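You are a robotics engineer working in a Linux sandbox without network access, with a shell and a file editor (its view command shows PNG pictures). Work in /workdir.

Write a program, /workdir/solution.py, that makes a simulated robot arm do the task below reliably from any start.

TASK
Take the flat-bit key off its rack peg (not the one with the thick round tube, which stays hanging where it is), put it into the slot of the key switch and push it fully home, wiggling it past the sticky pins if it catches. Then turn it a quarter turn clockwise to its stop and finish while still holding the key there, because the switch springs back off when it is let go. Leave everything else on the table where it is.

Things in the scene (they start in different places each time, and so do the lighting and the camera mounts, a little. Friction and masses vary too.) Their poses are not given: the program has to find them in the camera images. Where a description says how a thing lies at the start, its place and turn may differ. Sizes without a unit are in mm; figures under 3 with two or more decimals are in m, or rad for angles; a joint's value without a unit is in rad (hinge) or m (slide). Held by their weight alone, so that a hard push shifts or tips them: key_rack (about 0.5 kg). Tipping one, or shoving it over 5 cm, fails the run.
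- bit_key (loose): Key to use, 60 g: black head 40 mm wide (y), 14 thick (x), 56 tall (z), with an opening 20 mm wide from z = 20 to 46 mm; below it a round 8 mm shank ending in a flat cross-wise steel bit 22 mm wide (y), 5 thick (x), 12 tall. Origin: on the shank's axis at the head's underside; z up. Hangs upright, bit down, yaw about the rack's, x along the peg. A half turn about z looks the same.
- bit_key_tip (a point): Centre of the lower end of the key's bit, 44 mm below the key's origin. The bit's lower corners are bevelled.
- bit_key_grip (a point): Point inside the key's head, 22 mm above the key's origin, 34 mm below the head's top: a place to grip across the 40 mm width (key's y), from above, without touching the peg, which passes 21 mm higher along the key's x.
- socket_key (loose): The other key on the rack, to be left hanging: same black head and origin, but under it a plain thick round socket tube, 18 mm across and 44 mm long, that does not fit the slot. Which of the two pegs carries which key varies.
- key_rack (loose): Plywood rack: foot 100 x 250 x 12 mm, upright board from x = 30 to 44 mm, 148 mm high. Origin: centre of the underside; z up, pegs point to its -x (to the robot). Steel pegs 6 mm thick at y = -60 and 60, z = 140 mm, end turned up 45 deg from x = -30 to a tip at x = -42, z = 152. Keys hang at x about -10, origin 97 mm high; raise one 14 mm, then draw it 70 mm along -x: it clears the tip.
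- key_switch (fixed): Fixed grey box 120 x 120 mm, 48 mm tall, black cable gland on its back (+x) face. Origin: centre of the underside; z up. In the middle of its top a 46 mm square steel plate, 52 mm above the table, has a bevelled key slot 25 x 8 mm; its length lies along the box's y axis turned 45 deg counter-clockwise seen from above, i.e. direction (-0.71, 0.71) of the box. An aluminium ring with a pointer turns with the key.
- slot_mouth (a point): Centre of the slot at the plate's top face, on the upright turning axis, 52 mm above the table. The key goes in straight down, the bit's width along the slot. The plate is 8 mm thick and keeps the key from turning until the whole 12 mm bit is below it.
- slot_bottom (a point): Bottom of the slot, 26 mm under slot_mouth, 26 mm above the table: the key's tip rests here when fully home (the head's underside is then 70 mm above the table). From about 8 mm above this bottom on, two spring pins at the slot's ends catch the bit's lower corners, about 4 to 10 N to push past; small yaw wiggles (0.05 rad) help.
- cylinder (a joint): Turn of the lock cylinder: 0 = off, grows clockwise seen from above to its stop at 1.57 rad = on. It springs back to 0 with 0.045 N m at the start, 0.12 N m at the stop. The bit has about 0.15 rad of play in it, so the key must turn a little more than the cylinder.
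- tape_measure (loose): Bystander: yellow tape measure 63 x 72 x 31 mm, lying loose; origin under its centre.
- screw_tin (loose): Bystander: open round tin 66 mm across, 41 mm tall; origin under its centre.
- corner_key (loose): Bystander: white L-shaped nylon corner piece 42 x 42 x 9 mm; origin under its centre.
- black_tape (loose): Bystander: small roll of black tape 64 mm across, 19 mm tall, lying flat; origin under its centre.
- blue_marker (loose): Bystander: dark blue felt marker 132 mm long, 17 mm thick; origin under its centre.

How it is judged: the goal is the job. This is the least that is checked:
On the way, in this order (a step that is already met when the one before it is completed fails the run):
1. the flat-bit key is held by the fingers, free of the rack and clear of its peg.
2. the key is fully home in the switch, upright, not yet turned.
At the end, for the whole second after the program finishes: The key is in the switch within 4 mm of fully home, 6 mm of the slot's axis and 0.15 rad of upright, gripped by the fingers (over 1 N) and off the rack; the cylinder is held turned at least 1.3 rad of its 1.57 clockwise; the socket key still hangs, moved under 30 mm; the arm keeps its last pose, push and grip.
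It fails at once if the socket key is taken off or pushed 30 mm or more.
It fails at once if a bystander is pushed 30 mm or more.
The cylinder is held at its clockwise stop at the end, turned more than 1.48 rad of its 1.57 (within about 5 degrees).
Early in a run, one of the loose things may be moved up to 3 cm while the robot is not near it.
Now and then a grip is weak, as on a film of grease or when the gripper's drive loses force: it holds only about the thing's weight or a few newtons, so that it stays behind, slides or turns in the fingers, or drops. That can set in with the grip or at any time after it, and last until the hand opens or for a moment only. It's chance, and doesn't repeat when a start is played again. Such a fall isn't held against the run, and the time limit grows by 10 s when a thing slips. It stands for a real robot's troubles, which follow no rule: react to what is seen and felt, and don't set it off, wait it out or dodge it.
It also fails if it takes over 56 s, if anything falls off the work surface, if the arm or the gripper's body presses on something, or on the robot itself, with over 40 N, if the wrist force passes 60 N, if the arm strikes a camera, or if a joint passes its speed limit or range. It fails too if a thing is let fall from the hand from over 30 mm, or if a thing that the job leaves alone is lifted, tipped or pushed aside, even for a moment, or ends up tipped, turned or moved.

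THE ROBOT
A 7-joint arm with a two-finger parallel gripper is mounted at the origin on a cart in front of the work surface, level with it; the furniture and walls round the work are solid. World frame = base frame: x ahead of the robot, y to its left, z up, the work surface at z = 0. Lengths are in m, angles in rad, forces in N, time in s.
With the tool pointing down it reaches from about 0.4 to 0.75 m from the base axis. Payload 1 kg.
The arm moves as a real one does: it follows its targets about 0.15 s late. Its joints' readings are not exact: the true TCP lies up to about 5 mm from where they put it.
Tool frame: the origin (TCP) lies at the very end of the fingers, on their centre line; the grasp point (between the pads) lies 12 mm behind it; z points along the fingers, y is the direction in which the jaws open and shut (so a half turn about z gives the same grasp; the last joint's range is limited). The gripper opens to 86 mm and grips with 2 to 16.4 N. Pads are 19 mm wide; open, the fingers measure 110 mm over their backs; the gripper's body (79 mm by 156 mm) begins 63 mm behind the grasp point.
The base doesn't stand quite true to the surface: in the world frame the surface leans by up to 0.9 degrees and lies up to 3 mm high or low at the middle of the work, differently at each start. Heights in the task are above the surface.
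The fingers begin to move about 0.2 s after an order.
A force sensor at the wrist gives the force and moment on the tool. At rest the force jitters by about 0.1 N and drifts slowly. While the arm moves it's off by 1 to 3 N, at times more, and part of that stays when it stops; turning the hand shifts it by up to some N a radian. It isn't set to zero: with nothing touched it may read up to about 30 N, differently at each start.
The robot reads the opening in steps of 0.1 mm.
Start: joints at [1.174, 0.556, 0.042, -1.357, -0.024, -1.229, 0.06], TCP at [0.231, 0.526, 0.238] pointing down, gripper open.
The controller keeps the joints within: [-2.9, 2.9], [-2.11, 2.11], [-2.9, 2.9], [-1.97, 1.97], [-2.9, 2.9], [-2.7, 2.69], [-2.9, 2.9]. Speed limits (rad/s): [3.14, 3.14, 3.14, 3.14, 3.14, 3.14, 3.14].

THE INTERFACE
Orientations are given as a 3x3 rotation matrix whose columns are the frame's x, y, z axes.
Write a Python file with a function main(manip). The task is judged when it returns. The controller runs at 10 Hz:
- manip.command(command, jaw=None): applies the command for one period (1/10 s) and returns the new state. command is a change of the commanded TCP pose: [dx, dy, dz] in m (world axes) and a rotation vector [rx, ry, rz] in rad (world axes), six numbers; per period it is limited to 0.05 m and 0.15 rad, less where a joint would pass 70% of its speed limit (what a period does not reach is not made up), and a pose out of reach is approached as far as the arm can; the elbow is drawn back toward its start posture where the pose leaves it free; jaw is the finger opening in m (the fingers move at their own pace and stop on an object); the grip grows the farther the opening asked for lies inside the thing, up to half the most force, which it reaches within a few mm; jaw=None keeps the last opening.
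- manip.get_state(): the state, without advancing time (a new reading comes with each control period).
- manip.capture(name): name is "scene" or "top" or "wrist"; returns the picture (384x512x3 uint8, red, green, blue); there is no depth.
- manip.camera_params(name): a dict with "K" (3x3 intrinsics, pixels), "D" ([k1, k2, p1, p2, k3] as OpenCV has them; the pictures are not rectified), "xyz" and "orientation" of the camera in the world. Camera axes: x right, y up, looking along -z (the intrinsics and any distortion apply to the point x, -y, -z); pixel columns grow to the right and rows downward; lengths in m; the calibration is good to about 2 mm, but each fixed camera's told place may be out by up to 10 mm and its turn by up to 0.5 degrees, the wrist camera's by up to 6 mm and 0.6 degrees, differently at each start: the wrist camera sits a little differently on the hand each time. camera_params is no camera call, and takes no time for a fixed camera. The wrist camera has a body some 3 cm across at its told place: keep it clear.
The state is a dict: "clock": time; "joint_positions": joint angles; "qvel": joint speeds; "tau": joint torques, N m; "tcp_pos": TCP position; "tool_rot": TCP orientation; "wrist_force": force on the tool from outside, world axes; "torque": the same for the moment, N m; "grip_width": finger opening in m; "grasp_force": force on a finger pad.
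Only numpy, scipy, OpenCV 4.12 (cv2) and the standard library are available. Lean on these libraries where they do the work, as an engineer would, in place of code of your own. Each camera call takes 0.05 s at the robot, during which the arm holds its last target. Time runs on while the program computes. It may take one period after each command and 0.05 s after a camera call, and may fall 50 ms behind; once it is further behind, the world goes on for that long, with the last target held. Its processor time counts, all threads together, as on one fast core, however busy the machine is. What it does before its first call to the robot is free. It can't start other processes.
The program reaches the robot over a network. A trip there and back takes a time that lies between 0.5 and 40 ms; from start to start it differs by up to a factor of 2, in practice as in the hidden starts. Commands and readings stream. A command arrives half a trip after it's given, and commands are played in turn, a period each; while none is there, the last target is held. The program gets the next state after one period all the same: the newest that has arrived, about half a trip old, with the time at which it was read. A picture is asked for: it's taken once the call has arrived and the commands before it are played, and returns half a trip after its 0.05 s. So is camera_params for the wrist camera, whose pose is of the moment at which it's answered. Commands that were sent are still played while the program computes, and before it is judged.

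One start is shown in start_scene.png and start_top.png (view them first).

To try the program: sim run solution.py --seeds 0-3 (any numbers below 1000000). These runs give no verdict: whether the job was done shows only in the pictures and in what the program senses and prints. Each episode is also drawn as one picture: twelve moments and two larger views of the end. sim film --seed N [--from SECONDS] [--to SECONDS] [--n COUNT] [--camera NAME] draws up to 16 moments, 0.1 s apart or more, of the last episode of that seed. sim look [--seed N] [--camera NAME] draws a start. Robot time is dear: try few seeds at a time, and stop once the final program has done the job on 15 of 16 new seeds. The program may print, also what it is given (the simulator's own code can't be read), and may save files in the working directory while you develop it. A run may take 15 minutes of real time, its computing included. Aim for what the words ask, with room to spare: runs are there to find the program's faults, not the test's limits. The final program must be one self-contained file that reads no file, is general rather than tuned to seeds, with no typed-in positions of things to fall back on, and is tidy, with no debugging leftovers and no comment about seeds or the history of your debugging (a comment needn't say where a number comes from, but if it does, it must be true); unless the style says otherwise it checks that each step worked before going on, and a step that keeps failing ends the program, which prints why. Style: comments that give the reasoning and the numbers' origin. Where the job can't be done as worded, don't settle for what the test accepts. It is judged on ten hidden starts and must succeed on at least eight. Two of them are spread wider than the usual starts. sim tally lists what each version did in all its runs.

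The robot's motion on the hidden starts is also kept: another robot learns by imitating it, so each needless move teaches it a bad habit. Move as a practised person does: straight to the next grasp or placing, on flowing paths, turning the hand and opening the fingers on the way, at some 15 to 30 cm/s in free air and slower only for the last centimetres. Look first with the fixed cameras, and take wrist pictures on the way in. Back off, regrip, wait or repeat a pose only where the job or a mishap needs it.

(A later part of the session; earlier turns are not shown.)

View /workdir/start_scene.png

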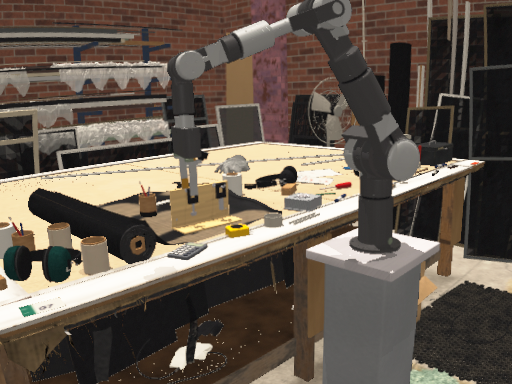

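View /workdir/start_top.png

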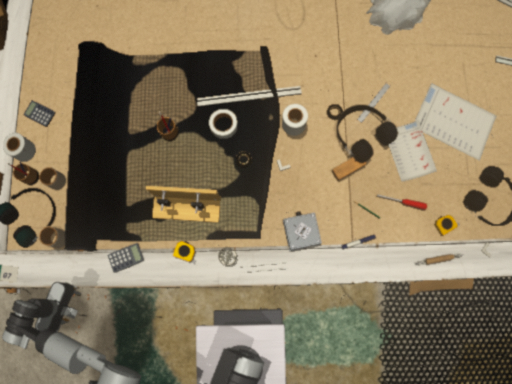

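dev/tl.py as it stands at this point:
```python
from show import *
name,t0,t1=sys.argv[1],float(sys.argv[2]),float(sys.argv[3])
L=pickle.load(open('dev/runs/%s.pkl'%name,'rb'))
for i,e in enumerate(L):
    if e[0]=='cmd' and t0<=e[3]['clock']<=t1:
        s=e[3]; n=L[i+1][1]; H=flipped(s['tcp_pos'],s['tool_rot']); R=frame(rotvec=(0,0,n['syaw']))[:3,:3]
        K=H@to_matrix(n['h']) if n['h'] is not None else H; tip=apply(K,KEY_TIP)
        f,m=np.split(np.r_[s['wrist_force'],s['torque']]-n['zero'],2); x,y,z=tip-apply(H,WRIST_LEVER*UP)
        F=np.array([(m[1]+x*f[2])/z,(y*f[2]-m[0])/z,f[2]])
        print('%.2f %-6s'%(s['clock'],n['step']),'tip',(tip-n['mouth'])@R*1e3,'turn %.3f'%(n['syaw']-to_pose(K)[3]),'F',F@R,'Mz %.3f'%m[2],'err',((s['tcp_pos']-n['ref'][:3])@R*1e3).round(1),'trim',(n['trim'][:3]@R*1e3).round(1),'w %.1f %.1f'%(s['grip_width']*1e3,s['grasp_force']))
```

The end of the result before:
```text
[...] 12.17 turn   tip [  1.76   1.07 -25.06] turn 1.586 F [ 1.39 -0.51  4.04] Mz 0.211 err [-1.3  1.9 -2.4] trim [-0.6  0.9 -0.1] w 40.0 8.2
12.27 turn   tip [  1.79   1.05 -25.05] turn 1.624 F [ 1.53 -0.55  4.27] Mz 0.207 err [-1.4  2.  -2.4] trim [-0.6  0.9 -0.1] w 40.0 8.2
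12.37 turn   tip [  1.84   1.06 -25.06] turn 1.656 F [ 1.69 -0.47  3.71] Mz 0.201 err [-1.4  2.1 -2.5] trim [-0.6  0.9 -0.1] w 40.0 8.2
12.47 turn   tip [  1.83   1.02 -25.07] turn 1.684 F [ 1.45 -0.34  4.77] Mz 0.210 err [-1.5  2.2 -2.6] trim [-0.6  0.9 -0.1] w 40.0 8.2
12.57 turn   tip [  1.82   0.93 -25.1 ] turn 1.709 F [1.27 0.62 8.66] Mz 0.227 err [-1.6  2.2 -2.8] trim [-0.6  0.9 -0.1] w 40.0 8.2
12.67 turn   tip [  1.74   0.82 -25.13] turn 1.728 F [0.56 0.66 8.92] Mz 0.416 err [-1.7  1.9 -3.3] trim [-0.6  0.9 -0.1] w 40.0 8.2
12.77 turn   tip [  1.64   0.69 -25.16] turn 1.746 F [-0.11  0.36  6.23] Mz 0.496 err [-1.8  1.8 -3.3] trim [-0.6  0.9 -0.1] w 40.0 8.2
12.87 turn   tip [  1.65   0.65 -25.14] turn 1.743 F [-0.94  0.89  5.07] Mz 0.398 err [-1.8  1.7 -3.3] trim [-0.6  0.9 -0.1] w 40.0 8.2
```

```bash
cd /workdir; python3 dev/tl.py b_11 2.3 5.5 | cut -c1-12,50-; python3 dev/tl.py b_11 8.5 12.3;  python3 dev/show.py b_11 0 6 full
```

View /workdir/dev/m.png

```text
2.38 grip    F [0.1  0.33 0.56] Mz -0.055 err [-3.4  8.9  8.5] trim [-1.1  0.3 -4.9] w 64.0 0.0
2.48 grip    F [0.24 0.44 0.78] Mz -0.041 err [-0.8  6.6 10.3] trim [-1.1  0.8 -5. ] w 64.0 0.0
2.58 grip    F [0.11 0.43 0.26] Mz -0.052 err [ 0.3  3.5 12.3] trim [-1.5  0.7 -4.9] w 64.0 0.0
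2.68 grip    F [0.32 0.35 0.72] Mz -0.051 err [ 4.3  0.8 15.8] trim [-1.7  0.5 -4.7] w 64.0 0.0
2.85 grip    F [-0.11  0.54  0.09] Mz -0.039 err [ 2.5  1.  10.9] trim [-2.7  0.5 -4.7] w 64.0 0.0
2.95 grip    F [0.18 0.49 1.5 ] Mz -0.045 err [ 3.1 -0.3 15.4] trim [-3.1  0.2 -4.7] w 64.0 0.0
3.05 grip    F [0.04 0.52 0.42] Mz -0.048 err [ 1.5 -0.8 14.6] trim [-3.7  0.2 -4.6] w 64.0 0.0
3.15 grip    F [0.1  0.48 0.42] Mz -0.058 err [ 0.4 -1.2 12.5] trim [-3.9  0.1 -4.4] w 64.0 0.0
3.25 grip    F [ 0.12  0.52 -0.43] Mz -0.042 err [-0.  -1.2  9.1] trim [-3.9 -0.1 -4.2] w 64.0 0.0
3.35 grip    F [ 0.09  0.51 -0.16] Mz -0.049 err [-0.3 -0.7  4.7] trim [-3.8 -0.1 -4. ] w 64.0 0.0
3.45 grip    F [0.06 0.52 0.42] Mz -0.055 err [-0.2 -0.3  1.5] trim [-3.7 -0.2 -3.5] w 64.0 0.0
3.55 grip    F [0.04 0.45 0.85] Mz -0.050 err [-0.  -0.3  0.1] trim [-3.7 -0.2 -3.3] w 64.0 0.0
3.65 grip    F [0.04 0.46 0.45] Mz -0.043 err [-0.2 -0.3 -1.3] trim [-3.7 -0.1 -3.3] w 64.0 0.0
3.75 grip    F [ 0.06  0.46 -0.1 ] Mz -0.045 err [-0.5 -0.1 -2.3] trim [-3.6 -0.  -2.8] w 55.3 0.0
3.85 grip    F [0.13 0.52 1.49] Mz -0.047 err [-0.8  0.1 -3.2] trim [-3.4 -0.1 -2. ] w 40.1 8.2
3.95 unhook  F [-0.06 -0.02 -1.07] Mz -0.003 err [-1.1  0.3 -3.4] trim [-3.2 -0.1 -1.1] w 40.1 8.2
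4.05 unhook  F [-0.04 -0.02 -0.94] Mz 0.003 err [-0.3  0.2 -3. ] trim [-2.8 -0.2 -0.5] w 40.1 8.2
4.15 unhook  F [ 0.04 -0.04 -1.46] Mz -0.010 err [ 1.  -0.3 -3.5] trim [-2.9 -0.2 -0.7] w 40.1 8.2
4.25 unhook  F [-0.05  0.03 -1.62] Mz -0.003 err [ 0.3 -0.1 -4.5] trim [-3.4 -0.1 -1.1] w 40.1 8.2
4.35 unhook  F [-0.04  0.02 -1.33] Mz -0.014 err [-0.6 -0.3 -4.5] trim [-3.3 -0.1 -1.4] w 40.1 8.2
4.45 unhook  F [-0.06  0.02 -0.96] Mz -0.001 err [-0.8 -1.4 -3. ] trim [-2.9 -0.2 -1.7] w 40.1 8.2
4.55 unhook  F [-0.05 -0.05 -1.15] Mz -0.003 err [ 0.9 -3.7 -0.9] trim [-2.4 -0.3 -1.7] w 40.1 8.2
4.72 unhook  F [ 0.41  0.05 -3.84] Mz -0.007 err [ 3.6 -7.   1.3] trim [-2.4 -0.4 -1.9] w 40.1 8.2
4.82 unhook  F [ 0.11 -0.34 -4.01] Mz -0.006 err [  4.1 -11.9   1.2] trim [-2.7  0.  -2.3] w 40.1 8.2
4.92 unhook  F [-0.1  -0.65 -3.49] Mz -0.005 err [  4.9 -15.5   1.1] trim [-2.5  0.4 -2.5] w 40.1 8.2
5.02 unhook  F [ 0.06 -0.45 -2.94] Mz -0.010 err [  6.6 -16.1   1.1] trim [-2.4  0.6 -2.7] w 40.1 8.2
5.12 unhook  F [ 0.03 -0.29 -1.66] Mz -0.012 err [  7.8 -15.5   1.1] trim [-2.5  0.6 -2.9] w 40.1 8.2
5.22 carry   F [ 0.   -0.03 -1.76] Mz -0.006 err [ 10.7 -11.9   1.2] trim [-2.7  0.3 -3. ] w 40.1 8.2
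5.32 carry   F [ 0.09  0.16 -1.31] Mz -0.002 err [15.6 -4.4 -0.1] trim [-3.3 -0.2 -3.3] w 40.1 8.2
5.42 carry   F [ 0.11  0.19 -1.13] Mz -0.004 err [23.5  3.8 -1.7] trim [-3.6 -0.6 -3.4] w 40.1 8.2
8.58 carry  tip [18.51 26.58 33.6 ] turn 0.034 F [ 0.13 -0.48 -1.54] Mz 0.050 err [10.5  9.6 -0.6] trim [-5.  -0.7 -7. ] w 40.1 8.2
8.68 carry  tip [11.   20.31 31.86] turn 0.023 F [-0.21 -0.51 -0.89] Mz 0.055 err [ 6.6  9.3 -1.1] trim [-5.4 -0.4 -6.6] w 40.1 8.2
8.78 insert tip [ 5.25 14.24 30.23] turn 0.016 F [-0.21 -0.52 -0.21] Mz 0.059 err [ 3.3  8.6 -1.1] trim [-5.3 -0.3 -5.8] w 40.1 8.2
8.88 insert tip [ 2.22  8.53 28.89] turn 0.010 F [-0.09 -0.55 -0.75] Mz 0.054 err [ 1.5  6.4 -0.6] trim [-5.1 -0.3 -5. ] w 40.1 8.2
8.98 insert tip [ 0.08  4.14 27.73] turn 0.005 F [-0.17 -0.56 -1.31] Mz 0.063 err [-0.   3.6  0.4] trim [-4.8 -0.2 -4.2] w 40.1 8.2
9.08 insert tip [-0.6   1.62 26.48] turn 0.002 F [-0.13 -0.53 -0.95] Mz 0.055 err [-0.6  1.5  1.5] trim [-4.4 -0.2 -3.6] w 40.1 8.2
9.18 insert tip [-0.37  1.04 25.04] turn -0.000 F [-0.08 -0.5  -0.61] Mz 0.060 err [-0.4  0.9  2.5] trim [-4.1 -0.3 -3.2] w 40.1 8.2
9.28 insert tip [-0.33  0.61 23.2 ] turn -0.001 F [-0.11 -0.45 -0.92] Mz 0.057 err [-0.3  0.5  3.2] trim [-4.2 -0.5 -3. ] w 40.1 8.2
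9.44 insert tip [ 0.25 -1.74 21.38] turn -0.004 F [-0.07 -0.39 -0.66] Mz 0.064 err [ 0.  -1.4  3.2] trim [-4.1 -0.6 -2.9] w 40.1 8.2
9.54 insert tip [-0.67 -3.09 20.37] turn -0.002 F [-0.08 -0.52 -1.39] Mz 0.057 err [-0.8 -2.6  4.6] trim [-4.1  0.1 -3.1] w 40.1 8.2
9.64 insert tip [-0.95 -3.53 18.37] turn 0.000 F [-0.15 -0.59 -0.83] Mz 0.059 err [-1.1 -3.   5.1] trim [-3.8  0.9 -3.3] w 40.1 8.2
9.74 insert tip [-0.19 -1.26 15.03] turn -0.000 F [-0.1  -0.45 -1.14] Mz 0.061 err [-0.3 -1.   4.1] trim [-3.4  1.7 -3.6] w 40.1 8.2
9.84 insert tip [ 0.28  0.33 12.05] turn -0.000 F [-0.09 -0.46 -0.9 ] Mz 0.061 err [0.2 0.4 3.1] trim [-3.5  1.5 -3.5] w 40.1 8.2
9.94 insert tip [0.37 0.96 9.69] turn -0.001 F [-0.05 -0.48 -0.41] Mz 0.063 err [0.4 0.9 2.5] trim [-3.7  1.1 -3.4] w 40.1 8.2
10.04 insert tip [0.24 1.01 7.83] turn -0.000 F [-0.1  -0.47 -0.74] Mz 0.050 err [0.3 0.9 2.6] trim [-3.7  0.9 -3.2] w 40.1 8.2
10.14 insert tip [0.09 0.81 6.04] turn 0.000 F [-0.09 -0.48 -0.51] Mz 0.054 err [0.1 0.8 3. ] trim [-3.8  0.6 -3.2] w 40.1 8.2
10.24 insert tip [0.03 0.66 3.96] turn 0.000 F [-0.09 -0.48 -0.71] Mz 0.064 err [0.  0.6 3.5] trim [-3.8  0.4 -3.1] w 40.1 8.2
10.34 push   tip [-0.02  0.57  1.62] turn 0.000 F [-0.02 -0.04 -0.56] Mz -0.003 err [-0.   0.5  3.1] trim [-3.8  0.3 -3. ] w 40.1 8.2
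10.44 push   tip [-0.01  0.5  -0.53] turn 0.000 F [ 0.   -0.   -0.13] Mz -0.005 err [-0.   0.5  2.9] trim [-3.8  0.2 -3. ] w 40.1 8.2
10.54 push   tip [-0.01  0.27 -2.45] turn 0.000 F [-0.02  0.01 -0.76] Mz -0.005 err [-0.   0.2  3. ] trim [-3.8  0.  -3. ] w 40.1 8.2
10.64 push   tip [-0.02  0.17 -4.43] turn 0.000 F [-0.01  0.01 -0.05] Mz 0.010 err [-0.   0.2  3. ] trim [-3.8  0.  -3. ] w 40.1 8.2
10.74 push   tip [-0.01  0.11 -6.44] turn 0.000 F [-0.02 -0.03 -0.63] Mz -0.002 err [-0.   0.1  3. ] trim [-3.7 -0.  -3. ] w 40.1 8.2
10.84 push   tip [-0.03  0.09 -8.43] turn 0.000 F [-0.02 -0.02 -0.69] Mz -0.006 err [-0.   0.1  3. ] trim [-3.7 -0.  -3. ] w 40.1 8.2
10.94 push   tip [ 0.02 -0.4  -9.92] turn 0.000 F [ 0.34 -0.14 -0.39] Mz -0.002 err [ 0.  -0.3  3.5] trim [-3.7 -0.1 -3. ] w 40.1 8.2
11.04 push   tip [  0.39   0.19 -12.55] turn -0.000 F [ 0.15 -0.01  0.36] Mz 0.000 err [0.4 0.2 2.8] trim [-3.7  0.1 -3. ] w 40.1 8.2
11.14 push   tip [  0.3    0.16 -14.52] turn -0.000 F [ 0.46  0.02 -0.63] Mz -0.005 err [0.3 0.1 2.8] trim [-3.9 -0.  -3. ] w 40.1 8.2
11.24 push   tip [  0.3   0.  -16.4] turn -0.000 F [ 0.52 -0.19 -0.1 ] Mz 0.003 err [ 0.3 -0.   2.9] trim [-4.  -0.1 -3. ] w 40.1 8.2
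11.34 push   tip [  0.14  -0.55 -17.66] turn -0.000 F [0.95 0.45 3.76] Mz -0.008 err [ 0.1 -0.5  3.6] trim [-4. -0. -3.] w 40.1 8.1
11.44 push   tip [ -0.01  -0.91 -18.44] turn -0.000 F [1.22 1.15 6.19] Mz 0.007 err [-0.2 -0.9  4.2] trim [-4. -0. -3.] w 40.0 8.2
11.54 push   tip [ -0.03  -1.19 -20.08] turn -0.000 F [1.15 0.81 6.2 ] Mz -0.012 err [-0.4 -1.3  3.6] trim [-4. -0. -3.] w 40.0 8.2
11.64 push   tip [  0.14  -1.01 -21.68] turn -0.000 F [0.97 0.44 4.59] Mz 0.003 err [-0.5 -1.3  3. ] trim [-4. -0. -3.] w 40.0 8.2
11.74 push   tip [  0.21  -0.93 -23.07] turn -0.000 F [0.85 0.01 4.3 ] Mz -0.003 err [-0.6 -1.4  2.9] trim [-4. -0. -3.] w 40.0 8.2
11.84 push   tip [  0.21  -0.9  -24.22] turn 0.000 F [ 0.76 -0.11  6.1 ] Mz -0.007 err [-0.7 -1.3  3. ] trim [-4. -0. -3.] w 40.0 8.2
11.94 push   tip [  0.23  -0.9  -25.2 ] turn 0.000 F [0.82 0.37 7.8 ] Mz -0.011 err [-0.7 -1.3  3.1] trim [-4. -0. -3.] w 40.0 8.2
12.04 push   tip [  0.18  -0.91 -25.26] turn -0.000 F [ 1.11  1.31 11.8 ] Mz 0.002 err [-0.9 -1.4  3.8] trim [-4. -0. -3.] w 40.0 8.2
12.14 push   tip [  0.16  -0.99 -25.3 ] turn -0.000 F [ 1.11  1.76 13.65] Mz 0.004 err [-0.9 -1.5  2. ] trim [-4. -0. -3.] w 40.0 8.2
```

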